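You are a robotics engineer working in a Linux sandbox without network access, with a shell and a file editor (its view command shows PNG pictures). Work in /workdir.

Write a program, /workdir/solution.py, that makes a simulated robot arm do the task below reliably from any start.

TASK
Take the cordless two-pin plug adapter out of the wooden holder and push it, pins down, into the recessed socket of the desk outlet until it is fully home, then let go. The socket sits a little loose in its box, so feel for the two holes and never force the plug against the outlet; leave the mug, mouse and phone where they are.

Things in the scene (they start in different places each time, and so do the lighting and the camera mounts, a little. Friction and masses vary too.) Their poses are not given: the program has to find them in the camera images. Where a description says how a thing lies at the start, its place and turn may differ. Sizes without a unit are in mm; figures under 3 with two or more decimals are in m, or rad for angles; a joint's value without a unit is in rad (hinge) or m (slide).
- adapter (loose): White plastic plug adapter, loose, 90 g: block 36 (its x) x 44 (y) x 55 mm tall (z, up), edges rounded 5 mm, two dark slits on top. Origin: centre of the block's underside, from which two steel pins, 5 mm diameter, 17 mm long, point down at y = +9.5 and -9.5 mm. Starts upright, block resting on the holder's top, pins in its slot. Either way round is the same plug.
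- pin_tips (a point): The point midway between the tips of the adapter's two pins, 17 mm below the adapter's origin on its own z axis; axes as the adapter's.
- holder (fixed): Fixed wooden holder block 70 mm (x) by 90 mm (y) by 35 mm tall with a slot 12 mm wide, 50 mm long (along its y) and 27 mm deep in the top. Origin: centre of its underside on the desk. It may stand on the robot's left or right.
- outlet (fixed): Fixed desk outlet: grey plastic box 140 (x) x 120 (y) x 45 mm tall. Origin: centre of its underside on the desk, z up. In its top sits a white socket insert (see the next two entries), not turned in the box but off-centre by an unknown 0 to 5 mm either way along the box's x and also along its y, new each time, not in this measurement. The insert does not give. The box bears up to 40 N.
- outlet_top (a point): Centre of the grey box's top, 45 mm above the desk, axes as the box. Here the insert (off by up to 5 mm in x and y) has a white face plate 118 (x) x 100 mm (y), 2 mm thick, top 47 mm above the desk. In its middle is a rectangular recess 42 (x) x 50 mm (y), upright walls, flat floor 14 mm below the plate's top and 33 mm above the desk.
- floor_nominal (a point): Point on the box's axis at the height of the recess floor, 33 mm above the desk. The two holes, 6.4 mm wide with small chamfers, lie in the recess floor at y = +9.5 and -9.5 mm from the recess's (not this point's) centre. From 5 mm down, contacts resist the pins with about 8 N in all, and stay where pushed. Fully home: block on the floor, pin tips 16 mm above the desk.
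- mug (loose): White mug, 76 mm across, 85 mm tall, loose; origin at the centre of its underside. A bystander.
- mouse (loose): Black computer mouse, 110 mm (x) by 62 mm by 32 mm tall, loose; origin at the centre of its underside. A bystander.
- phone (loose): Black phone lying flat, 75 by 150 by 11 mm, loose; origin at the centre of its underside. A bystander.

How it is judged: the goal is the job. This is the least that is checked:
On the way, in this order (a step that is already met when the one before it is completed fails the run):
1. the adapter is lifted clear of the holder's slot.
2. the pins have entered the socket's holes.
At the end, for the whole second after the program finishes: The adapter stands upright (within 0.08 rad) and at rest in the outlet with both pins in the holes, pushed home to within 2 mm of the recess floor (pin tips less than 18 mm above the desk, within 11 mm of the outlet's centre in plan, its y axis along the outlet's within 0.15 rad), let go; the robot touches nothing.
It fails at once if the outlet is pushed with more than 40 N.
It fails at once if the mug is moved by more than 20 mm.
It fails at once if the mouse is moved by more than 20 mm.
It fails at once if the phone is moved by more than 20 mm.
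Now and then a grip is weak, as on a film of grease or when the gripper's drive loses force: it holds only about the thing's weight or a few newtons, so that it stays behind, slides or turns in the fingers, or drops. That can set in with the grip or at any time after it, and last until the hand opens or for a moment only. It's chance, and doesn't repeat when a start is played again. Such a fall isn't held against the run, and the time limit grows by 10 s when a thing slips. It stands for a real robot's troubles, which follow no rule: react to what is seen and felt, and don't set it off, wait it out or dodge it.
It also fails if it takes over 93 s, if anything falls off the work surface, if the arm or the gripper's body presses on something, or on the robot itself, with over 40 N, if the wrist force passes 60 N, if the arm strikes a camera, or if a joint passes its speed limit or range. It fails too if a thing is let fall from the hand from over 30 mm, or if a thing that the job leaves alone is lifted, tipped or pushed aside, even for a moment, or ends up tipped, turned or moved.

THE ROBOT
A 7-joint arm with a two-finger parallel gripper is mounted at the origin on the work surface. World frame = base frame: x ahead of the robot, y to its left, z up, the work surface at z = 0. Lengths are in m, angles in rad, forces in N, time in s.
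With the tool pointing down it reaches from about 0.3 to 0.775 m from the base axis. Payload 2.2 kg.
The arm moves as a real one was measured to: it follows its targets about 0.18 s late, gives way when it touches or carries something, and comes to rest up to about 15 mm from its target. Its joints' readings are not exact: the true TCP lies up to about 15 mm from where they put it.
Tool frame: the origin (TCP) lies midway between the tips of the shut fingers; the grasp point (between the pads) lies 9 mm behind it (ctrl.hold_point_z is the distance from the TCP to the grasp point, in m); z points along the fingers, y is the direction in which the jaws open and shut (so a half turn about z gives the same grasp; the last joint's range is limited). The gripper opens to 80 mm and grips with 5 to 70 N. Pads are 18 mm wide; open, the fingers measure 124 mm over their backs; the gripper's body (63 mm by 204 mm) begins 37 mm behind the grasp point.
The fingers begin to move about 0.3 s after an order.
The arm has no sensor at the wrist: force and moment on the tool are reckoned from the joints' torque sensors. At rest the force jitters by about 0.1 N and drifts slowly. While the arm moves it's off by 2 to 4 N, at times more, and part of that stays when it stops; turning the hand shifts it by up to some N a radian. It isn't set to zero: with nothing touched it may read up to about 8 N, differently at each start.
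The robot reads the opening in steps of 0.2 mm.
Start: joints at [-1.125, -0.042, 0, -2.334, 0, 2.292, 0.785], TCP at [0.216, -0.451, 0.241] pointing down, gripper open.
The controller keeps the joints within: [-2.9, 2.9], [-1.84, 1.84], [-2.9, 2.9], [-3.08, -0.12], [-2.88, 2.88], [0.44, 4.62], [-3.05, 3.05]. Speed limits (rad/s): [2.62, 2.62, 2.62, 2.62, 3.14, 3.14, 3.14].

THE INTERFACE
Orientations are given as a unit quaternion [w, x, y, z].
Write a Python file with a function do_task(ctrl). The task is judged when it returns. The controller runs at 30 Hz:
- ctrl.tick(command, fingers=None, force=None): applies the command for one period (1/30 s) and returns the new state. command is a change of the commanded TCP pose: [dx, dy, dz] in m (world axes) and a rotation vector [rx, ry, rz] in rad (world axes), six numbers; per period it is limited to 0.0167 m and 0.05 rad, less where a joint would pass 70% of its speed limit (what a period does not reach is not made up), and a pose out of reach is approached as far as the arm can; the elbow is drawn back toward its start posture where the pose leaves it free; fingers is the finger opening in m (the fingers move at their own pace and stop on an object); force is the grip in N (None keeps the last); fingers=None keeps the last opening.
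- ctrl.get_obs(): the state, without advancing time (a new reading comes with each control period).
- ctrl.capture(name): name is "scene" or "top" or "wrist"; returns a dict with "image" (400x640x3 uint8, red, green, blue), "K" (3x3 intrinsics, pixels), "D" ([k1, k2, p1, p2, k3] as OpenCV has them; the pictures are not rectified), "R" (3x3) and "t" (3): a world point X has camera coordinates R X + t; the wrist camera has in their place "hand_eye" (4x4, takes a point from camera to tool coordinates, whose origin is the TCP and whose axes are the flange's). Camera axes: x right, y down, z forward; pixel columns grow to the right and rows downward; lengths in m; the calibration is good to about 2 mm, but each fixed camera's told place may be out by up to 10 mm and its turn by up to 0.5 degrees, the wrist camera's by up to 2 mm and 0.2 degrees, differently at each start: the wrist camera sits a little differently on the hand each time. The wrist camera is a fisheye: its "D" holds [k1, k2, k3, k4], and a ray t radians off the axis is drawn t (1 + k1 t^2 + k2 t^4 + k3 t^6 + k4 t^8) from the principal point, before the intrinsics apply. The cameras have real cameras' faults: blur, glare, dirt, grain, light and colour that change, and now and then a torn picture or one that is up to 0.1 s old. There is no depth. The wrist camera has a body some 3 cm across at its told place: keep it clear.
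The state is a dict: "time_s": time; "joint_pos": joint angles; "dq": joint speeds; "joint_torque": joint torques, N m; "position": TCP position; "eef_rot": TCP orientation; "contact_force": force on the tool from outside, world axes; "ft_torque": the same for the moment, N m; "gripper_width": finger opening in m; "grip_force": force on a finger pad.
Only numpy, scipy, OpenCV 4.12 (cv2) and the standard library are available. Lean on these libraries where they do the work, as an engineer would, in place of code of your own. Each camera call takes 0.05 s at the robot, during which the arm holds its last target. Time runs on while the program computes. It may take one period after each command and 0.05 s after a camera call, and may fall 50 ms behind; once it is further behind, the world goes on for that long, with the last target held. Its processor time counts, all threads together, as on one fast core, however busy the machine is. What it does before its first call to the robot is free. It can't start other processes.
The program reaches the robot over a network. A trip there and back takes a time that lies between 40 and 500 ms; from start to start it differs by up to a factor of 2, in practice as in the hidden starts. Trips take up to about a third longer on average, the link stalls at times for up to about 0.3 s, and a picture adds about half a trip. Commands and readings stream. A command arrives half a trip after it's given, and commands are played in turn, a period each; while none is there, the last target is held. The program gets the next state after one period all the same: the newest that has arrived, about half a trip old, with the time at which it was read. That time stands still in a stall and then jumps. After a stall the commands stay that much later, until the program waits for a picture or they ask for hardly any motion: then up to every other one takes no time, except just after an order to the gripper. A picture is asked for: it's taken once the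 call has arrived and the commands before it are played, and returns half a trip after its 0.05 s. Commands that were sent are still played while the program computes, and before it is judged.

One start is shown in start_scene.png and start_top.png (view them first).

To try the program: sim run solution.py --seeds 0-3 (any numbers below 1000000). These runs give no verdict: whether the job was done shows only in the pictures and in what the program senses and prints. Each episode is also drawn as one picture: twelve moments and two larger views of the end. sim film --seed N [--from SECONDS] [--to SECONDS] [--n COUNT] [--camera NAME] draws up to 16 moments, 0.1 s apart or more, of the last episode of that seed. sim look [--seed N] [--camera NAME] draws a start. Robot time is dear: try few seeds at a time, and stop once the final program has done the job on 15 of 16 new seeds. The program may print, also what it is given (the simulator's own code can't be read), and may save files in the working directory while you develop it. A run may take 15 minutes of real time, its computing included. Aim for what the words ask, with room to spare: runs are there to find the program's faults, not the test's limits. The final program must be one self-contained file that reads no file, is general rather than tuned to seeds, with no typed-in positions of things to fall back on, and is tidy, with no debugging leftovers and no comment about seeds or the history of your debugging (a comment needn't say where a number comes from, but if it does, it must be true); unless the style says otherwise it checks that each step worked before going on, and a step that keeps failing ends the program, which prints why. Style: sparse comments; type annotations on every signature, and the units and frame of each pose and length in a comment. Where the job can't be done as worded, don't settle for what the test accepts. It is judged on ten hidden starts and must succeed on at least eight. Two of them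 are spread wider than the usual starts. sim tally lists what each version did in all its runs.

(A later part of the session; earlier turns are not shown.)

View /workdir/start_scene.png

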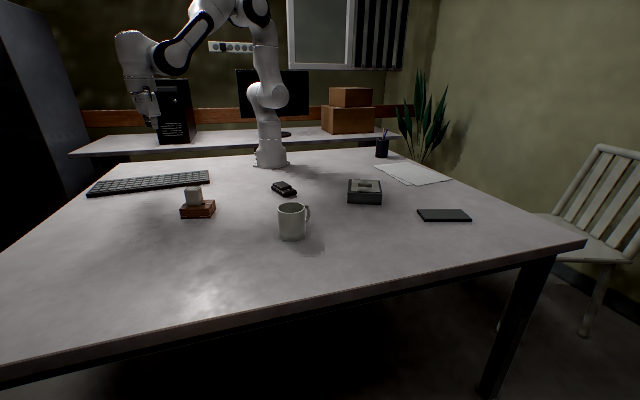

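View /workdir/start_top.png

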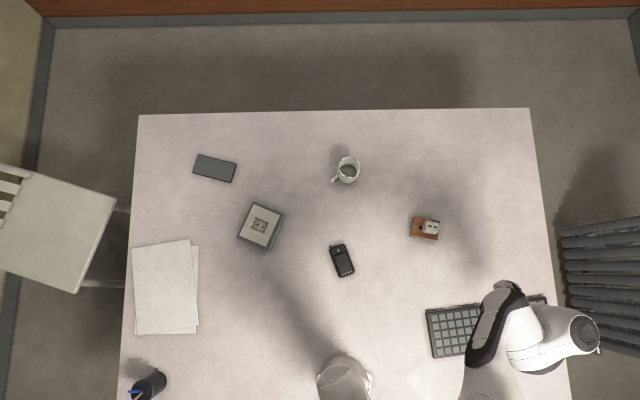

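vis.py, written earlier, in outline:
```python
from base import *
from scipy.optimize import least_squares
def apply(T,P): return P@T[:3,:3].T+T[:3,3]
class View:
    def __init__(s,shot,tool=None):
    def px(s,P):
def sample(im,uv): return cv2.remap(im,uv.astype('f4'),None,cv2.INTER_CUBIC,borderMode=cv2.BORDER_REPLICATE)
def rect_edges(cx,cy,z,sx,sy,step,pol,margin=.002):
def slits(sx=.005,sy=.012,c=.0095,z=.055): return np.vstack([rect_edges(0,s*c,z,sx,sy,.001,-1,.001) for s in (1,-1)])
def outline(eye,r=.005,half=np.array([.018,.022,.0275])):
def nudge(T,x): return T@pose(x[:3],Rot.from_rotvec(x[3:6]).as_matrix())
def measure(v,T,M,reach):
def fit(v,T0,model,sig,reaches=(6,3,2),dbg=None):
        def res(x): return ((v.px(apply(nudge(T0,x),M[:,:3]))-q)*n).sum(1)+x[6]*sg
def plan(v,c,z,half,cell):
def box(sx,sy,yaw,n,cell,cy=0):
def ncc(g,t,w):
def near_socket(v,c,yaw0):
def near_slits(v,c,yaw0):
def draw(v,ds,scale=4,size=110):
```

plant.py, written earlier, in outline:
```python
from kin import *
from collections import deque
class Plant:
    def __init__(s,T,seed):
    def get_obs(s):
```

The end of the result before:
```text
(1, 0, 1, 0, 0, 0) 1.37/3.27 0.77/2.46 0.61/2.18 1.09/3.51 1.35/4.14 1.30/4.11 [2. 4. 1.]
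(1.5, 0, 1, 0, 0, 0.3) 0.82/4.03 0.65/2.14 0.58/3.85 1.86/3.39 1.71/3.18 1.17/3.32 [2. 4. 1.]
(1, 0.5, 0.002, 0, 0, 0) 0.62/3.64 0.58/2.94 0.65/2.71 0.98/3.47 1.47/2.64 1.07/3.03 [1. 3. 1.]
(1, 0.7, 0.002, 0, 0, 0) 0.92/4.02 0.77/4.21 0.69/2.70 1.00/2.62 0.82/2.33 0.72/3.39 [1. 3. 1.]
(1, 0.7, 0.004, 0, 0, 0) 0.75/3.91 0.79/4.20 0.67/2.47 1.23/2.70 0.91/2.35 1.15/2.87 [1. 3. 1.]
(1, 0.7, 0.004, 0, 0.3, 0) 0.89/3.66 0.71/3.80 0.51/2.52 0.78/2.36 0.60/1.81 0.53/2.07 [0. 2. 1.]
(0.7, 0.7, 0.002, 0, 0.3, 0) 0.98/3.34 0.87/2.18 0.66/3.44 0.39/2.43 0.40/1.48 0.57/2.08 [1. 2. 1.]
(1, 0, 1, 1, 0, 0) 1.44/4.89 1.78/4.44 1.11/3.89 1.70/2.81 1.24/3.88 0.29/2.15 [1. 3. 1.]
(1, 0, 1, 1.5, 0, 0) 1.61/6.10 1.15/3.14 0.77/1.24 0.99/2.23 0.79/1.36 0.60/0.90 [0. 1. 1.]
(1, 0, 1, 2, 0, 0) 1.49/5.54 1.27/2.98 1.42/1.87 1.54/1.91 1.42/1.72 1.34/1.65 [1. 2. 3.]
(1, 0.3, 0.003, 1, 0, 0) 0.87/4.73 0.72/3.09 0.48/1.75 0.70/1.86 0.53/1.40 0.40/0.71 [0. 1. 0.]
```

```bash
cd /workdir; cat > t7.py <<'E'
from vis import *
import pickle,glob,time
np.set_printoptions(suppress=True,precision=2,linewidth=170)
rows=[]
for j,f in enumerate(sorted(glob.glob('d/b_*.pkl'))):
    d=pickle.load(open(f,'rb'));ims=[]
    for s in d['shots'][1:7 if j==0 else 4]:
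        v=View(s,s['T']);D={}
        T,q=fit(v,s['A'],lambda e:np.vstack([slits(.006),outline(e)]),[.003,.003,.003,.02,.02,.05],(3,2,2),D)
        print(s['name'],fmt(inv(v.tool@pose([0,0,0],down(0)))@T),round(q,2),'b',round(D['b'],2),'sd',D['sd'][:6]*1e3)
        rows.append(draw(v,[D],3,75))
cv2.imwrite('m.png',np.vstack([np.hstack(rows[i:i+3]) for i in (0,3,6)]))
E
python3 t7.py
```

View /workdir/m.png

```text
h70 [  3.9  -3.4 -64.5 -28.4  -0.1   9.8] 0.73 b -0.02 sd [0.34 0.13 0.3  3.08 6.43 5.89]
open [ -1.5   1.4 -31.7  -5.5   1.2  12.4] 0.76 b -0.11 sd [0.32 0.13 0.2  2.7  5.3  6.22]
closed [ -1.8  -1.  -31.9  -4.2  -5.8  -8. ] 0.69 b -0.16 sd [0.35 0.29 0.17 5.71 5.98 9.26]
lift [ -2.6   0.3 -32.6  28.5   0.9 -39. ] 0.52 b 0.09 sd [ 0.31  0.22  0.17  5.07  8.89 11.13]
o160 [ -1.6  -0.9 -32.2  -2.6 -25.  -10.9] 0.39 b -0.28 sd [ 0.67  0.42  0.27  8.98  8.96 16.29]
o40 [ -1.4  -0.5 -32.2  13.7 -21.8 -27. ] 0.41 b 0.09 sd [ 0.37  0.33  0.22  8.02  7.36 13.74]
h70 [  0.7   2.  -71.6   8.6 -20.6  20.4] 0.85 b 0.16 sd [0.22 0.12 0.34 3.15 5.01 5.76]
open [ -2.2  -1.  -27.8  -7.7 -12.2   7.7] 0.81 b 0.09 sd [0.27 0.1  0.21 2.78 7.58 5.66]
closed [ -2.3  -0.9 -27.7  -6.5  -9.6   9.7] 0.89 b 0.04 sd [0.18 0.09 0.19 2.71 5.01 5.39]
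```

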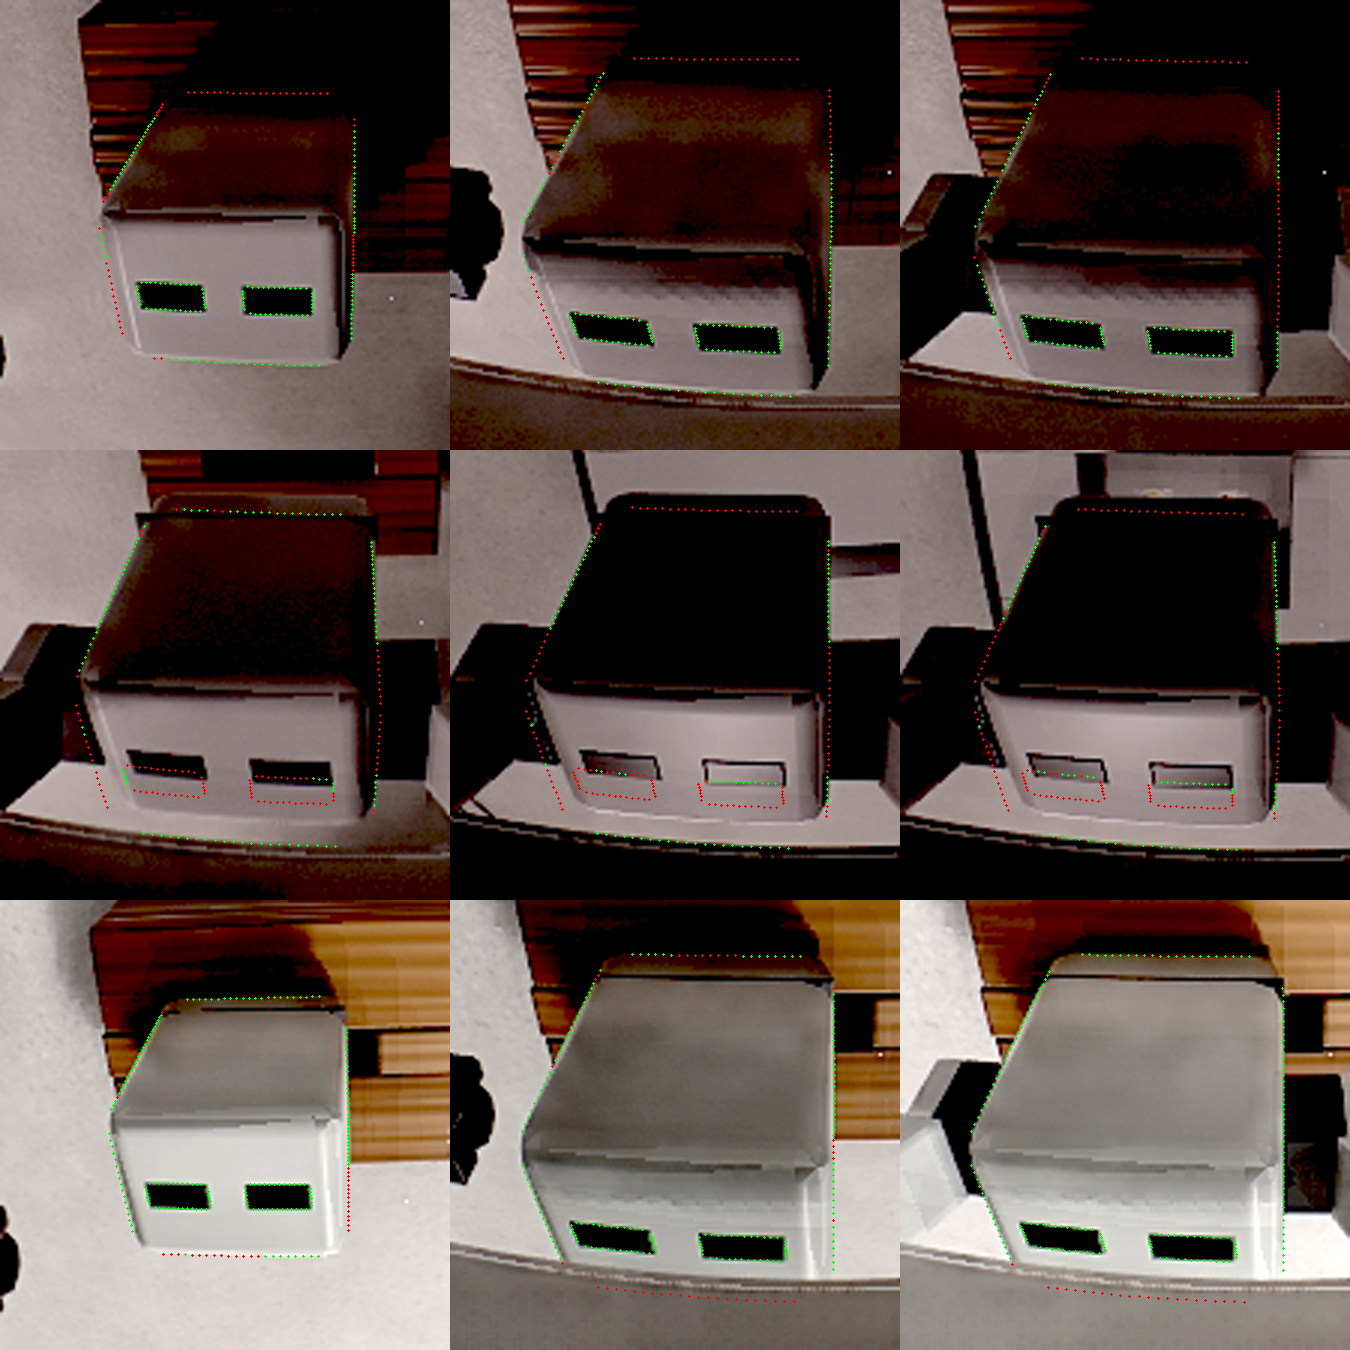

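```bash
cd /workdir; cat > t6.py <<'E'
from plant import *
from multiprocessing import Pool
def shift(T,x): return pose(T[:3,3]+x[:3],Rot.from_rotvec(x[3:]).as_matrix()@T[:3,:3])
def trial(a):
    seed,(ki,kf,eps,dith,ff,kp,kr,cl)=a
    r=np.random.default_rng(seed+99);G=pose([r.uniform(.4,.62),r.uniform(-.3,.3),.11],down(r.uniform(-.4,.4)))
    S=shift(G,np.r_[r.normal(size=2)*.003,.03,r.normal(size=3)*.01]);p=Plant(S,seed);p.buf=deque([p.q]*int(r.integers(5,18)));arm=Arm(p);arm.wait(.3);arm.move(G,v=.1);arm.wait(.4)
    I=np.zeros(6);E=[];c=np.zeros(6);ref=G.copy()
    tip=pose([0,0,.048],np.eye(3))
    for k in range(150):
        v=np.zeros(6)
        if k>=60: v[2]=-.008
        ref=shift(ref,v*DT)
        e=diff(ref@tip,arm.T()@tip);e[3:]*=kr
        if k>=60:e[2]=0
        e[:3]-=np.cross(e[3:],[0,0,-.048])
        J=fk(arm.o['joint_pos'])[1];P=np.linalg.pinv(J)
        C=J@np.linalg.inv(J.T@Kx@J+Kq)
        I+=ki*DT*np.clip(e,-np.r_[[cl]*3,[.03]*3],np.r_[[cl]*3,[.03]*3])
        dq=P@(e+ff*v)
        c+=.5*(C@(F0*(kf*np.clip(dq/eps,-1,1)))-c)
        arm.step(shift(ref,I+c+kp*e+C@(F0*dith*np.sin(2*np.pi*k/6))))
        E.append(diff(fk(p.q)[0]@tip,ref@tip))
    return np.array(E)*1e3
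if __name__=='__main__':
  r=np.random.default_rng(0);res=[]
  with Pool(4) as P:
    for i in range(90):
        cfg=np.round([r.uniform(.4,1.5),r.uniform(.2,.9),np.exp(r.uniform(np.log(.001),np.log(.01))),r.choice([0,0,.6,1,1.3]),r.choice([.2,.5,1]),r.choice([0,.2,.4]),r.choice([.2,.5,1]),r.choice([.002,.004,.008])],4)
        E=np.array(P.map(trial,[(s,cfg) for s in range(16)]));x=np.hypot(E[...,0],E[...,1])
        res.append((np.sqrt((x[:,115:]**2).mean()),str(cfg.tolist())+' '.join(f'{np.median(x[:,k]):.2f}/{x[:,k].max():.2f}' for k in (59,90,119,149))+str(abs(E[:,120,3:]).mean(0).round(0))))
  for s,t in sorted(res)[:30]:print(round(s,2),t)
E
time OMP_NUM_THREADS=1 python3 t6.py
```

```text
0.29 [0.9462, 0.3145, 0.0047, 1.0, 0.5, 0.0, 0.2, 0.008]0.63/1.97 0.42/0.69 0.24/0.50 0.25/0.55[1. 2. 1.]
0.34 [0.7744, 0.4122, 0.0035, 0.6, 1.0, 0.2, 0.5, 0.004]0.46/1.04 0.36/1.07 0.29/0.76 0.29/0.61[1. 1. 1.]
0.35 [1.1653, 0.3368, 0.0094, 0.0, 1.0, 0.0, 0.5, 0.002]0.54/4.34 0.53/1.93 0.27/0.72 0.19/0.89[1. 1. 1.]
0.35 [0.7397, 0.3889, 0.0073, 1.0, 1.0, 0.0, 0.5, 0.004]0.67/1.27 0.54/0.83 0.34/0.47 0.18/0.80[1. 3. 1.]
0.38 [1.2644, 0.4903, 0.0054, 0.6, 1.0, 0.4, 1.0, 0.008]0.58/1.72 0.39/1.73 0.36/0.55 0.26/0.77[1. 1. 1.]
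0.38 [1.4271, 0.6788, 0.0067, 0.6, 1.0, 0.2, 0.5, 0.004]0.57/1.27 0.26/1.01 0.28/0.61 0.33/0.94[1. 2. 1.]
0.39 [0.8346, 0.8115, 0.003, 0.0, 0.5, 0.4, 0.2, 0.008]0.48/1.51 0.35/1.38 0.30/0.79 0.30/0.88[3. 3. 3.]
0.4 [1.3138, 0.3212, 0.0039, 1.0, 1.0, 0.2, 1.0, 0.008]0.53/2.02 0.32/0.66 0.28/1.20 0.27/0.56[1. 1. 1.]
0.4 [0.7608, 0.3228, 0.0047, 1.0, 0.2, 0.2, 0.5, 0.002]0.62/1.43 0.46/0.87 0.33/0.78 0.42/0.69[1. 0. 1.]
0.41 [0.9566, 0.7709, 0.0016, 0.0, 0.5, 0.0, 0.5, 0.004]0.49/1.40 0.33/1.60 0.26/1.17 0.25/0.71[1. 1. 1.]
0.42 [0.611, 0.2472, 0.0059, 1.0, 1.0, 0.4, 0.5, 0.004]0.67/1.25 0.53/0.84 0.41/0.76 0.35/0.93[1. 1. 1.]
0.42 [1.48, 0.7907, 0.0027, 0.0, 1.0, 0.2, 1.0, 0.004]0.54/2.18 1.25/2.36 0.31/0.96 0.30/0.60[1. 0. 1.]
0.42 [1.1012, 0.673, 0.0036, 0.0, 0.5, 0.0, 0.5, 0.002]0.45/2.44 0.34/1.63 0.46/0.96 0.26/0.75[1. 1. 2.]
0.43 [1.3285, 0.6745, 0.0023, 0.0, 0.5, 0.2, 0.5, 0.002]0.61/1.14 0.43/1.34 0.41/0.90 0.33/1.03[1. 1. 2.]
0.43 [1.1936, 0.5677, 0.002, 0.6, 0.5, 0.4, 1.0, 0.002]0.51/2.52 0.58/1.18 0.27/1.19 0.26/1.17[1. 1. 1.]
0.44 [1.0318, 0.4759, 0.0098, 0.0, 1.0, 0.4, 0.2, 0.002]0.80/2.51 0.66/1.40 0.46/0.88 0.26/0.72[3. 4. 4.]
0.44 [1.438, 0.3395, 0.0033, 0.6, 0.2, 0.2, 0.2, 0.004]0.53/2.22 0.40/1.77 0.28/1.15 0.31/0.69[1. 1. 2.]
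0.44 [0.6818, 0.2509, 0.001, 0.0, 0.5, 0.2, 0.2, 0.004]1.00/3.23 0.53/1.79 0.37/1.31 0.22/0.66[3. 6. 4.]
0.44 [1.2907, 0.5923, 0.0019, 0.6, 0.5, 0.2, 1.0, 0.008]0.49/1.41 0.56/1.23 0.23/0.87 0.18/0.61[1. 0. 2.]
0.44 [0.7012, 0.6919, 0.0088, 1.0, 0.2, 0.0, 1.0, 0.004]0.58/1.97 0.45/1.30 0.38/0.84 0.27/0.83[1. 1. 1.]
0.44 [0.8264, 0.3153, 0.0075, 1.3, 1.0, 0.4, 0.2, 0.002]0.70/0.96 0.47/1.43 0.41/0.71 0.37/0.76[1. 1. 1.]
0.45 [1.2658, 0.3676, 0.0075, 1.3, 0.2, 0.0, 1.0, 0.004]0.65/1.81 0.44/1.89 0.46/0.89 0.41/1.43[0. 1. 1.]
0.45 [1.281, 0.5369, 0.0065, 0.6, 0.5, 0.4, 0.5, 0.004]0.45/1.14 0.26/0.95 0.32/0.81 0.28/1.18[1. 1. 1.]
0.48 [0.7759, 0.3673, 0.0066, 1.3, 0.2, 0.2, 1.0, 0.004]0.67/1.54 0.46/1.22 0.39/1.20 0.42/0.99[1. 1. 1.]
0.48 [1.0874, 0.4898, 0.0041, 1.0, 1.0, 0.0, 0.5, 0.008]0.57/1.62 0.54/1.16 0.38/0.92 0.23/1.27[1. 3. 1.]
0.49 [1.3128, 0.207, 0.0023, 0.6, 0.2, 0.0, 0.2, 0.004]0.65/2.38 0.58/1.63 0.43/1.00 0.29/1.22[2. 3. 2.]
0.5 [1.1081, 0.708, 0.0012, 0.0, 0.5, 0.2, 0.5, 0.008]0.64/2.09 0.39/1.60 0.32/1.42 0.32/1.32[1. 1. 1.]
0.51 [1.2188, 0.7963, 0.0014, 0.0, 0.5, 0.4, 0.2, 0.008]0.78/2.19 0.44/2.56 0.32/1.26 0.28/1.24[2. 2. 2.]
0.52 [0.5653, 0.5152, 0.0063, 1.0, 0.2, 0.4, 0.2, 0.004]0.67/1.42 0.57/1.95 0.48/0.87 0.50/1.01[1. 2. 1.]
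0.52 [0.7048, 0.4527, 0.0038, 0.0, 0.5, 0.2, 1.0, 0.004]0.65/2.16 0.41/0.99 0.45/0.95 0.47/1.25[1. 1. 1.]

real	6m34.028s
user	23m41.653s
sys	0m0.978s
```

```bash
cd /workdir; cat > part1.py <<'E'
"""Take the plug adapter out of its holder and push it home in the desk outlet.

Lengths are in m, angles in rad, forces in N, times in s. A pose is a 4x4 matrix. "World" is
the base frame as the joint readings give it. The socket frame lies on the recess floor midway
between the holes, z up; the plug frame is the adapter's own, z away from the pins.
"""
from typing import Any, Callable, Optional, Sequence

import cv2
import numpy as np
from numpy.linalg import inv, norm
from scipy.spatial.transform import Rotation

Array = np.ndarray
Box = tuple[Array, Array, Array]  # pose, then lower and upper corner (m) in that pose's frame

cv2.setNumThreads(1)
RNG = np.random.default_rng(0)
DT = 1 / 30

PLUG_HALF = np.array([0.018, 0.022, 0.0275])  # m, plug frame
PLUG_ROUNDING = 0.005  # m
PLUG_HEIGHT = 0.055  # m
PIN_LENGTH, PIN_RADIUS, PIN_Y = 0.017, 0.0025, 0.0095  # m, plug frame
SLIT_X, SLIT_Y, SLIT_OFFSET, SLIT_Z = 0.006, 0.012, 0.0095, 0.055  # m, plug frame
HOLDER_TOP, FLOOR_HEIGHT, PLATE_TOP = 0.035, 0.033, 0.047  # m above the desk
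RECESS_DEPTH = PLATE_TOP - FLOOR_HEIGHT  # m


class Failure(Exception):
    """A step that cannot be completed."""


# ---------------------------------------------------------------- geometry

def pose(position: Sequence[float] = (0, 0, 0), rotvec: Sequence[float] = (0, 0, 0)) -> Array:
    """Pose from a position (m) and a rotation vector (rad); also takes stacks of them."""
    position, rotation = np.asarray(position), Rotation.from_rotvec(rotvec).as_matrix()
    out = np.zeros(np.broadcast_shapes(position.shape[:-1], rotation.shape[:-2]) + (4, 4))
    out[..., :3, :3], out[..., :3, 3], out[..., 3, 3] = rotation, position, 1
    return out


def apply(frame: Array, points: Array) -> Array:
    """Points (m) given in a frame, expressed in that frame's parent."""
    return points @ np.swapaxes(frame[..., :3, :3], -1, -2) + frame[..., None, :3, 3]


def difference(goal: Array, start: Array) -> Array:
    """Shift (m) and rotation vector (rad) from start to goal, in their parent's axes."""
    turn = Rotation.from_matrix(goal[:3, :3] @ start[:3, :3].T).as_rotvec()
    return np.r_[goal[:3, 3] - start[:3, 3], turn]


def displaced(start: Array, change: Array) -> Array:
    """The inverse of difference()."""
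    out = pose(start[:3, 3] + change[:3], change[3:])
    out[:3, :3] = out[:3, :3] @ start[:3, :3]
    return out


def raised(frame: Array, height: float) -> Array:
    """The pose moved by height (m) along its parent's z."""
    return pose((0, 0, height)) @ frame


def heading(frame: Array) -> float:
    """Yaw (rad) of a roughly level frame."""
    return float(np.arctan2(frame[1, 0], frame[0, 0]))


def facing_out(frame: Array) -> Array:
    """Of a world pose and its half turn about z, the one whose x points away from the base."""
    return frame if frame[:2, 0] @ frame[:2, 3] > 0 else frame @ HALF_TURN


def blocked(points: Array, eye: Array, boxes: Sequence[Box]) -> Array:
    """Which points (m) a box hides from the eye (m); all in one frame."""
    hidden = np.zeros(points.shape[:-1], bool)
    for frame, lower, upper in boxes:
        start = apply(inv(frame), eye[None])[0]
        ray = apply(inv(frame), points) - start + 1e-9
        a, b = (lower - start) / ray, (upper - start) / ray
        enter, leave = np.minimum(a, b).max(-1), np.maximum(a, b).min(-1)
        hidden |= (enter < leave) & (enter < 1) & (leave > 0)
    return hidden


HALF_TURN = pose(rotvec=(0, 0, np.pi))
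FLIP = pose(rotvec=(np.pi, 0, 0))  # the tool's axes in those of a thing below it
TIPS = pose((0, 0, -PIN_LENGTH))  # midpoint of the pin tips, plug frame
CENTRE = pose((0, 0, PLUG_HALF[2]))  # middle of the block, plug frame


# ---------------------------------------------------------------- edge models
# An edge model has a row per sample: point (m), tangent and outward direction in the thing's
# frame, then contrast (+1 brighter inside, -1 darker inside, 0 unknown) and weight.

Model = Callable[[Array], Array]


def rectangle(centre: Sequence[float], size: Sequence[float], step: float, contrast: int) -> Array:
    """Edge model of a level rectangle; centre, size and sample step in m."""
    rows = []
    for axis in (0, 1):
        tangent, reach = np.eye(3)[1 - axis], size[1 - axis] / 2 - 0.0012
        for out in (np.eye(3)[axis], -np.eye(3)[axis]):
            for along in np.linspace(-reach, reach, max(2, round(size[1 - axis] / step))):
                point = centre + out * size[axis] / 2 + along * tangent
                rows.append([*point, *tangent, *out, contrast, 1])
    return np.array(rows)


SOCKET_EDGES = np.vstack([rectangle((0, 0, RECESS_DEPTH), (0.118, 0.100), 0.003, 1),
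                          rectangle((0, 0, RECESS_DEPTH), (0.042, 0.050), 0.002, -1)])


def plug_edges(eyes: Array, step: float) -> Array:
    """Edge models of the plug, sampled every step (m), as seen from eyes (m, plug frame)."""
    count, core, parts = len(eyes), PLUG_HALF - PLUG_ROUNDING, []

    def add(middle: Array, axis: int, reach: float, radius: float, out: Array, seen: Array) -> None:
        along = np.linspace(-reach, reach, max(2, round(2 * reach / step)))
        part = np.zeros((count, len(along), 11), np.float32)
        part[..., :3] = (middle + radius * out)[:, None]
        part[..., axis] += along
        part[..., 3 + axis], part[..., 6:9], part[..., 10] = 1, out[:, None], seen[:, None]
        parts.append(part)

    def grazing(middle: Array, axis: int, radius: float) -> list[Array]:
        i, j, sight = (axis + 1) % 3, (axis + 2) % 3, eyes - middle
        bearing = np.arctan2(sight[:, j], sight[:, i])
        spread = np.arccos(np.minimum(radius / np.hypot(sight[:, i], sight[:, j]), 1))
        return [np.outer(np.cos(a), np.eye(3)[i]) + np.outer(np.sin(a), np.eye(3)[j])
                for a in (bearing + spread, bearing - spread)]

    for axis in range(3):
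        for signs in ((0, 1, 1), (0, 1, -1), (0, -1, 1), (0, -1, -1)):
            corner = np.roll(signs, axis)
            middle = CENTRE[:3, 3] + corner * core
            left, right = grazing(middle, axis, PLUG_ROUNDING)
            out = np.where((left * corner >= 0).all(1)[:, None], left, right)
            add(middle, axis, core[axis] - 0.001, PLUG_ROUNDING, out, (out * corner >= 0).all(1))
    for side in (1, -1):
        middle = np.array([0, side * PIN_Y, -PIN_LENGTH / 2 - 0.001])
        crossing = middle + (eyes - middle) * (middle[2] / (middle[2] - eyes[:, 2:] + 1e-9))
        clear = (eyes[:, 2] < 0) | (abs(crossing[:, :2]) > PLUG_HALF[:2]).any(1)
        for out in grazing(middle, 2, PIN_RADIUS):
            add(middle, 2, PIN_LENGTH / 2 - 0.003, PIN_RADIUS, out, 1.5 * clear)
        slit = rectangle((0, side * SLIT_OFFSET, SLIT_Z), (SLIT_X, SLIT_Y), 0.7 * step, -1)
        slit = np.tile(slit.astype(np.float32), (count, 1, 1))
        slit[..., 10] = 1.5 * (eyes[:, 2:] - SLIT_Z > 0.25 * norm(eyes, axis=1, keepdims=True))
        parts.append(slit)
    return np.concatenate(parts, axis=1)


def plug_model(eye: Array) -> Array:
    """Dense edge model of the plug for one eye (m, plug frame)."""
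    return plug_edges(eye[None], 0.0015)[0]


def plug_box(plug: Array) -> Box:
    """The block of a plug at the given pose, with a little margin."""
    return plug @ CENTRE, -PLUG_HALF - 0.0005, PLUG_HALF + 0.0005


# ---------------------------------------------------------------- pictures

class View:
    """A picture with its camera's world pose; for the wrist, tool is the TCP's world pose."""

    def __init__(self, shot: dict[str, Any], tool: Optional[Array] = None,
                 opening: float = 0.0) -> None:
        self.rgb = shot["image"].astype(np.float32)
        self.grey = cv2.cvtColor(self.rgb, cv2.COLOR_RGB2GRAY)
        self.intrinsics, self.distortion = np.asarray(shot["K"]), np.asarray(shot["D"])
        self.tool = tool
        self.screens: list[Box] = []
        if tool is None:
            self.to_camera = pose(shot["t"], Rotation.from_matrix(shot["R"]).as_rotvec())
        else:
            self.to_camera = inv(tool @ shot["hand_eye"])
            finger = (np.array([-0.011, opening / 2 + 0.001, -0.06]),  # m, tool frame
                      np.array([0.011, opening / 2 + 0.024, 0.001]))
            body = np.array([-0.032, -0.102, -0.15]), np.array([0.032, 0.102, -0.056])
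            self.screens = [(tool, *finger), (tool @ HALF_TURN, *finger), (tool, *body)]
        self.eye = inv(self.to_camera)[:3, 3]  # m, world

    def project(self, points: Array) -> Array:
        """Pixels of world points (m). Written out, as OpenCV's is too slow for the pose search."""
        x, y, z = np.moveaxis(apply(self.to_camera, points).astype(np.float32), -1, 0)
        terms = self.distortion.astype(np.float32)
        if self.tool is None:
            k1, k2, p1, p2, k3 = terms
            x, y = x / z, y / z
            r = x * x + y * y
            gain = 1 + r * (k1 + r * (k2 + r * k3))
            u = x * gain + 2 * p1 * x * y + p2 * (r + 2 * x * x)
            v = y * gain + 2 * p2 * x * y + p1 * (r + 2 * y * y)
        else:
            k1, k2, k3, k4 = terms
            off_axis = np.sqrt(x * x + y * y) + 1e-9
            angle = np.arctan2(off_axis, z)
            t = angle * angle
            gain = angle * (1 + t * (k1 + t * (k2 + t * (k3 + t * k4)))) / off_axis
            u, v = x * gain, y * gain
        (fx, _, cx), (_, fy, cy), _ = self.intrinsics.astype(np.float32)
        return np.stack([fx * u + cx, fy * v + cy], -1)

    def edge_pixels(self, frame: Array, edges: Array) -> tuple[Array, Array]:
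        """Pixels and outward image normals of an edge model at a world pose."""
        pixels = self.project(apply(frame, edges[..., :3]))
        tangent = self.project(apply(frame, edges[..., :3] + 1e-3 * edges[..., 3:6])) - pixels
        sight = apply(inv(frame), self.eye[None]) - edges[..., :3]
        side = np.sign((np.cross(edges[..., 3:6], edges[..., 6:9]) * sight).sum(-1))
        scale = side / (np.hypot(tangent[..., 0], tangent[..., 1]) + 1e-9)
        return pixels, np.stack([tangent[..., 1] * scale, -tangent[..., 0] * scale], -1)

    def plan(self, centre: Sequence[float], half: Sequence[float],
             cell: float) -> tuple[Array, Array]:
        """The picture laid onto a level patch (m, world), and the world point of each cell."""
        xs, ys = (np.arange(c - h, c + h, cell) for c, h in zip(centre, half))
        grid = np.stack(np.meshgrid(xs, ys, [centre[2]], indexing="ij"), -1)[:, :, 0]
        return sample(self.rgb, self.project(grid)), grid


def sample(image: Array, pixels: Array, method: int = cv2.INTER_LINEAR) -> Array:
    return cv2.remap(image, pixels.astype(np.float32), None, method,
                     borderMode=cv2.BORDER_REPLICATE)


def find_edges(view: View, frame: Array, edges: Array,
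               reach: float) -> tuple[Array, Array, Array, Array]:
    """Pixel, normal, strength and contrast sign of the best edge within reach (px) of each sample."""
    pixels, normals = view.edge_pixels(frame, edges)
    steps = np.arange(-reach - 1.5, reach + 1.51, 0.25)
    lines = pixels[:, None] + steps[:, None] * normals[:, None]
    along = normals[:, None, ::-1] * (1, -1)
    profile = sum(sample(view.grey, lines + k * along, cv2.INTER_CUBIC) for k in (-1, 0, 1)) / 3
    profile = cv2.GaussianBlur(profile, (13, 1), 2.0)
    fall, level = profile[:, :-4] - profile[:, 4:], (profile[:, :-4] + profile[:, 4:]) / 2
    steps, contrast = steps[2:-2], edges[:, 9:10]
    size = np.where(contrast == 0, abs(fall), fall * contrast)
    peak = np.pad((size[:, 1:-1] > size[:, :-2]) & (size[:, 1:-1] >= size[:, 2:]), ((0, 0), (1, 1)))
    score = peak * size / np.sqrt(np.maximum(level, 0) + 8) * np.exp(-0.5 * (steps / reach) ** 2)
    row, best = np.arange(len(edges)), score.argmax(1).clip(1, len(steps) - 2)
    before, at, after = (size[row, best + k] for k in (-1, 0, 1))
    vertex = np.clip(0.5 * (before - after) / np.minimum(before - 2 * at + after, -1e-6), -1, 1)
    found = pixels + (steps[best] + 0.25 * vertex)[:, None] * normals
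    return found, normals, np.clip((score[row, best] - 0.2) / 0.6, 0, 1), np.sign(fall[row, best])


def fit(view: View, guess: Array, model: Model, spread: Sequence[float], reaches: Sequence[float],
        screens: Sequence[Box] = ()) -> tuple[Array, float]:
    """World pose that lays a model on the picture's edges, and the share of it that matches.

    spread is the doubt in the guess along and about its own axes (m, rad); reaches are the search
    ranges (px) of the passes. A seventh unknown is how far bright areas bleed into dark ones (px).
    """
    x, prior = np.zeros(7), np.r_[spread, 0.2] ** -2.0
    for reach in reaches:
        frame = guess @ pose(x[:3], x[3:6])
        edges = model(apply(inv(frame), view.eye[None])[0])
        hidden = blocked(apply(frame, edges[:, :3]), view.eye, [*view.screens, *screens])
        edges = edges[(edges[:, 10] > 0) & ~hidden]
        if len(edges) < 12:
            return guess, 0.0
        found, normals, strength, sign = find_edges(view, frame, edges, reach)

        def residual(state: Array) -> Array:
            pixels = view.project(apply(guess @ pose(state[:3], state[3:6]), edges[:, :3]))
            return ((pixels - found) * normals).sum(1) + state[6] * sign

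        miss = residual(x)
        slope = np.stack([(residual(x + 2e-4 * e) - miss) / 2e-4 for e in np.eye(7)], 1)
        for tightness in (2, 3, 4, 5):
            weight = 2 * edges[:, 10] * strength / (1 + (miss * tightness / reach) ** 2) ** 2
            normal = slope.T @ (weight[:, None] * slope) + np.diag(prior)
            x = x - np.linalg.solve(normal, slope.T @ (weight * miss) + prior * x)
            miss = residual(x)
    return guess @ pose(x[:3], x[3:6]), float(np.mean((abs(miss) < 0.8) & (strength > 0.05)))


def search_plug(view: View, guesses: Array, jitter: Sequence[float], blurs: Sequence[float],
                screens: Sequence[Box] = ()) -> tuple[Array, float]:
    """World pose of the plug that best explains the picture, bred from guesses, and its score.

    jitter is the first round's mutation about the block's centre (m, rad, plug axes); blurs are
    the rounds' smoothing (px).
    """
    root = np.sqrt(view.grey + 6)
    for blur in blurs:
        smooth = cv2.GaussianBlur(root, (0, 0), blur)
        slope = np.dstack([cv2.Sobel(smooth, -1, *d, scale=blur / 8) for d in ((1, 0), (0, 1))])
        slope /= np.sqrt((slope ** 2).sum(2, keepdims=True) + 0.12 ** 2)
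        edges = plug_edges(apply(inv(guesses), view.eye[None])[:, 0], 0.005)
        edges = edges[:, edges[..., 10].any(0)]
        pixels, normals = view.edge_pixels(guesses, edges)
        rise = (sample(slope, pixels) * normals).sum(-1)
        match = np.where(edges[..., 9] == 0, abs(rise), -1.5 * edges[..., 9] * rise)
        seen = ~blocked(apply(guesses, edges[..., :3]), view.eye, [*view.screens, *screens])
        scores = ((match - 0.25) * edges[..., 10] * seen).sum(1)
        elite = guesses[np.argsort(-scores)[:40]]
        noise = RNG.normal(size=(10, len(elite), 6)) * jitter * (blur / blurs[0]) ** 1.5
        noise = noise.reshape(-1, 6) * RNG.uniform(0.2, 1.2, (10 * len(elite), 1))
        changes = CENTRE @ pose(noise[:, :3], noise[:, 3:]) @ inv(CENTRE)
        guesses = np.concatenate([elite, np.tile(elite, (10, 1, 1)) @ changes])
    return guesses[0], float(scores.max())


def stencil(size: Sequence[float], yaw: float, cell: float, half: float, y: float = 0.0) -> Array:
    """Plan-view mask of a rectangle (m), shifted by y (m) and turned by yaw (rad)."""
    steps = np.arange(-round(half / cell), round(half / cell) + 1) * cell
    a, b = np.meshgrid(steps, steps, indexing="ij")
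    u, v = np.cos(yaw) * a + np.sin(yaw) * b, np.cos(yaw) * b - np.sin(yaw) * a - y
    cover = [np.clip((s / 2 - abs(w)) / cell + 0.5, 0, 1) for s, w in zip(size, (u, v))]
    return (cover[0] * cover[1]).astype(np.float32)


def average(image: Array, mask: Array) -> Array:
    return cv2.filter2D(image, -1, mask / mask.sum())


def correlate(rgb: Array, pattern: Array, mask: Array) -> Array:
    """Masked normalised correlation of log brightness, damped where the picture is flat."""
    image = np.log(cv2.cvtColor(rgb, cv2.COLOR_RGB2GRAY) + 10)
    pattern = (pattern - (pattern * mask).sum() / mask.sum()) * mask
    variance = np.maximum(average(image ** 2, mask) - average(image, mask) ** 2, 0) + 0.003
    return cv2.filter2D(image, -1, pattern) / np.sqrt(variance * mask.sum() * (pattern ** 2).sum())


def best_match(grid: Array, yaws: Array, score: Callable[[float], Array]) -> tuple[Array, float]:
    """Level world pose with the highest score over plan cells and yaws (rad), and that score."""
    scores = np.array([score(yaw) for yaw in yaws])
    turn, row, column = np.unravel_index(scores.argmax(), scores.shape)
    return pose(grid[row, column], (0, 0, yaws[turn])), float(scores.max())


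def match_socket(view: View, centre: Array, half: Sequence[float], cell: float,
                 yaws: Array) -> tuple[Array, float]:
    """Rough world pose of the socket within a level patch (m, world), and its score."""
    rgb, grid = view.plan((*centre[:2], PLATE_TOP), half, cell)

    def score(yaw: float) -> Array:
        plate, recess, box = (stencil(size, yaw, cell, 0.092)
                              for size in ((0.118, 0.100), (0.042, 0.050), (0.138, 0.118)))
        return correlate(rgb, plate - 0.6 * recess, box)

    plate_pose, quality = best_match(grid, yaws, score)
    return raised(plate_pose, -RECESS_DEPTH), quality


def match_holder(view: View, centre: Array, half: Sequence[float], cell: float,
                 yaws: Array) -> tuple[Array, float]:
    """Rough world pose of the holder's top within a level patch (m, world), and its score."""
    rgb, grid = view.plan((*centre[:2], HOLDER_TOP), half, cell)
    warmth = (rgb[..., 0] - rgb[..., 2]) / (rgb.sum(2) + 60)

    def score(yaw: float) -> Array:
        plug, top, around = (stencil(size, yaw, cell, 0.08)
                             for size in ((0.036, 0.044), (0.07, 0.09), (0.10, 0.12)))
        return (2 * average(warmth, top - plug) - average(warmth, around - top)
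                - average(warmth, plug))

    return best_match(grid, yaws, score)


def match_slits(view: View, near: Array) -> tuple[Array, float]:
    """Rough world pose of an upright plug close to the world pose near, and its score."""
    rgb, grid = view.plan(near[:3, 3] + (0, 0, PLUG_HEIGHT), (0.065, 0.065), 0.001)

    def score(yaw: float) -> Array:
        slits = sum(stencil((SLIT_X, SLIT_Y), yaw, 0.001, 0.023, y)
                    for y in (SLIT_OFFSET, -SLIT_OFFSET))
        return correlate(rgb, -slits, stencil((0.022, 0.038), yaw, 0.001, 0.023))

    top, quality = best_match(grid, heading(near) + np.linspace(-0.45, 0.45, 13), score)
    return raised(top, -PLUG_HEIGHT), quality


E
cat > t8.py <<'E'
from part1 import *
import pickle,glob,time
def fmt(T): return np.r_[T[:3,3]*1e3,Rotation.from_matrix(T[:3,:3]).as_rotvec()*1e3].round(1)
def draw(v,items,scale=3,size=75,c=None):
    out=[]
    for T,M,scr in items:
        e=M(apply(inv(T),v.eye[None])[0]);e=e[(e[:,10]>0)&~blocked(apply(T,e[:,:3]),v.eye,[*v.screens,*scr])]
        if len(e)<2: continue
        p,n=v.edge_pixels(T,e);q,n,w,sg=find_edges(v,T,e,2);r=((p-q)*n).sum(1);out+=list(zip(p,(w>.05)&(abs(r)<.8)))
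    P=np.array([p for p,_ in out] or [[320,200]]);c=((P.max(0)+P.min(0))/2).astype(int) if c is None else np.array(c);x0,y0=np.clip(c-size,0,[640-2*size,400-2*size])
    im=((v.rgb[y0:y0+2*size,x0:x0+2*size,::-1]/255)**.5*280).clip(0,255).astype('u1');im=cv2.resize(im,None,fx=scale,fy=scale,interpolation=cv2.INTER_CUBIC)
    for p,ok in out: cv2.circle(im,tuple(np.round((p-[x0,y0]+.5)*scale-.5).astype(int)),1,(0,255,0) if ok else (0,0,255),-1)
    return im
def sheet(ims,n,fn='m.png'):
    ims=ims+[ims[0]*0]*(-len(ims)%n);cv2.imwrite(fn,np.vstack([np.hstack(ims[i:i+n]) for i in range(0,len(ims),n)]))
np.set_printoptions(suppress=True,precision=2,linewidth=170)
if __name__=='__main__':
  rows=[]
  for j,f in enumerate(sorted(glob.glob('d/b_*.pkl'))):
    d=pickle.load(open(f,'rb'))
    t=time.process_time();top=View(d['top']);a=(np.array([.525,0]),(.375,.6),.004,np.arange(24)*np.pi/24);print([(fmt(T),q) for T,q in (match_socket(top,*a),match_holder(top,*a))],time.process_time()-t)
    for s in [d['shots'][i] for i in ([3,4,5,6,8,10,12,13] if j==0 else [3])]:
        v=View(s,s['T'],s['o']['gripper_width']);t=time.process_time()
        n=2500;r=RNG.normal(size=(n,3))*[.004,.006,.08]*RNG.uniform(.2,1.5,(n,1))
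        G=v.tool@FLIP@pose(r[:,[0,0,1]]*[1,0,1]+[0,0,0],r[:,2:]*[0,1,0])@pose((0,0,-.031))
        T,sc=search_plug(v,G,[.001,.0007,.001,0,.02,0],[2,1.6,1.3,1,1]);t=time.process_time()-t
        T1=T;T,q=fit(v,T,plug_model,[.002,.002,.002,.004,.03,.004],(3,2,2))
        print(s['name'],fmt(inv(v.tool@FLIP)@T1),fmt(inv(v.tool@FLIP)@T),round(q,2),round(sc,1),round(t,2))
        rows.append(draw(v,[(T,plug_model,[])]))
  sheet(rows,3)
E
OMP_NUM_THREADS=1 python3 t8.py
```

View /workdir/m.png

```text
[(array([ 494.,  188.,   33.,    0.,    0., 2618.]), 0.8000322580337524), (array([ 374. , -208. ,   35. ,    0. ,    0. , 2879.8]), 0.1670352816581726)] 1.043560431
closed [ -0.9  -0.3 -33.5   0.  -63.5  -0. ] [ -1.6  -1.  -32.1  -4.2 -14.6  -2.3] 0.7 45.5 0.6
lift [   1.8   -0.1  -38.1    0.  -134.3    0. ] [   3.4   -0.7  -36.4    1.4 -127.1    0.9] 0.72 57.6 0.57
o160 [ -1.5  -0.7 -36.9  -0.  -37.1  -0. ] [ -0.2  -1.2 -36.4  -3.7 -53.9  -1.4] 0.84 52.1 0.56
o40 [ -1.2  -0.3 -38.2  -0.  -75.4   0. ] [ -0.9  -0.1 -38.2   0.9 -82.1  -1.2] 0.8 55.4 0.56
r [ -1.5  -0.3 -38.3   0.  -70.2  -0. ] [ -0.9  -0.2 -38.2   1.1 -81.7  -1.1] 0.8 56.0 0.53
r [  0.   -0.7 -37.3   0.  -80.1  -0. ] [ -0.2  -1.1 -36.4  -2.7 -54.3  -0.9] 0.8 56.6 0.57
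r [ -0.9  -0.3 -38.    0.  -77.3   0. ] [ -0.9  -0.1 -38.2   1.  -81.1  -1.2] 0.82 56.4 0.57
touch [  1.6  -0.8 -36.5  -0.  -89.9   0. ] [  1.8  -1.2 -36.1  -4.5 -86.4  -1.4] 0.69 51.3 0.57
[(array([ 482. , -104. ,   33. ,    0. ,    0. , 2748.9]), 0.8349834084510803), (array([ 606. ,  308. ,   35. ,    0. ,    0. , 2748.9]), 0.17662018537521362)] 1.028788510000001
closed [ -2.5  -0.8 -27.2   0.   12.2   0. ] [ -2.2  -0.8 -27.4  -1.3  -3.7  -0. ] 0.97 59.3 0.58
```

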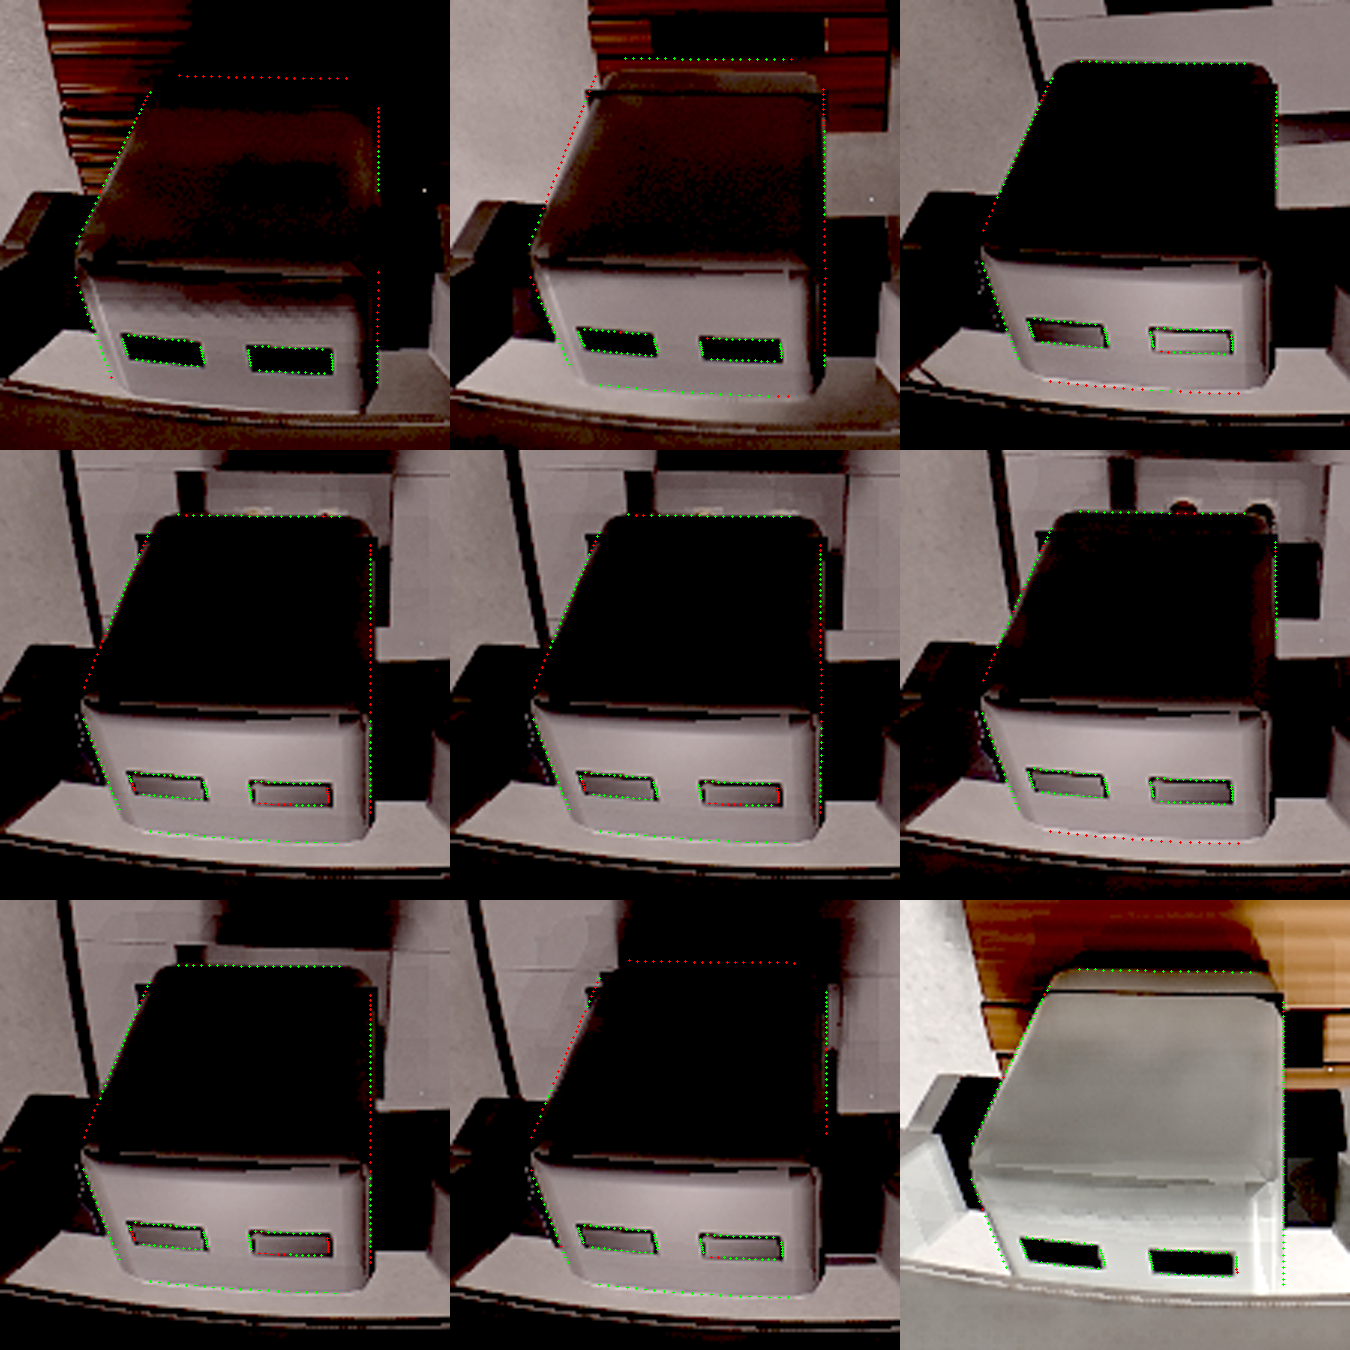

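```bash
cd /workdir; cat > t9.py <<'E'
from t8 import *
d=pickle.load(open(sorted(glob.glob('d/b_*.pkl'))[1],'rb'));d0=pickle.load(open(sorted(glob.glob('d/b_*.pkl'))[0],'rb'))
ims=[]
for s,c in ((d['shots'][1],(285,245)),(d['shots'][3],(272,287)),(d0['shots'][4],(272,280)),(d0['shots'][6],(272,280))):
    im=s['image'][c[1]-62:c[1]+62,c[0]-62:c[0]+62,::-1]/255.
    if len(ims)>1: im=im**.4*1.2
    ims.append(cv2.resize((im*255).clip(0,255).astype('u1'),None,fx=6,fy=6,interpolation=cv2.INTER_CUBIC))
sheet(ims,2)
E
python3 t9.py
```

View /workdir/m.png

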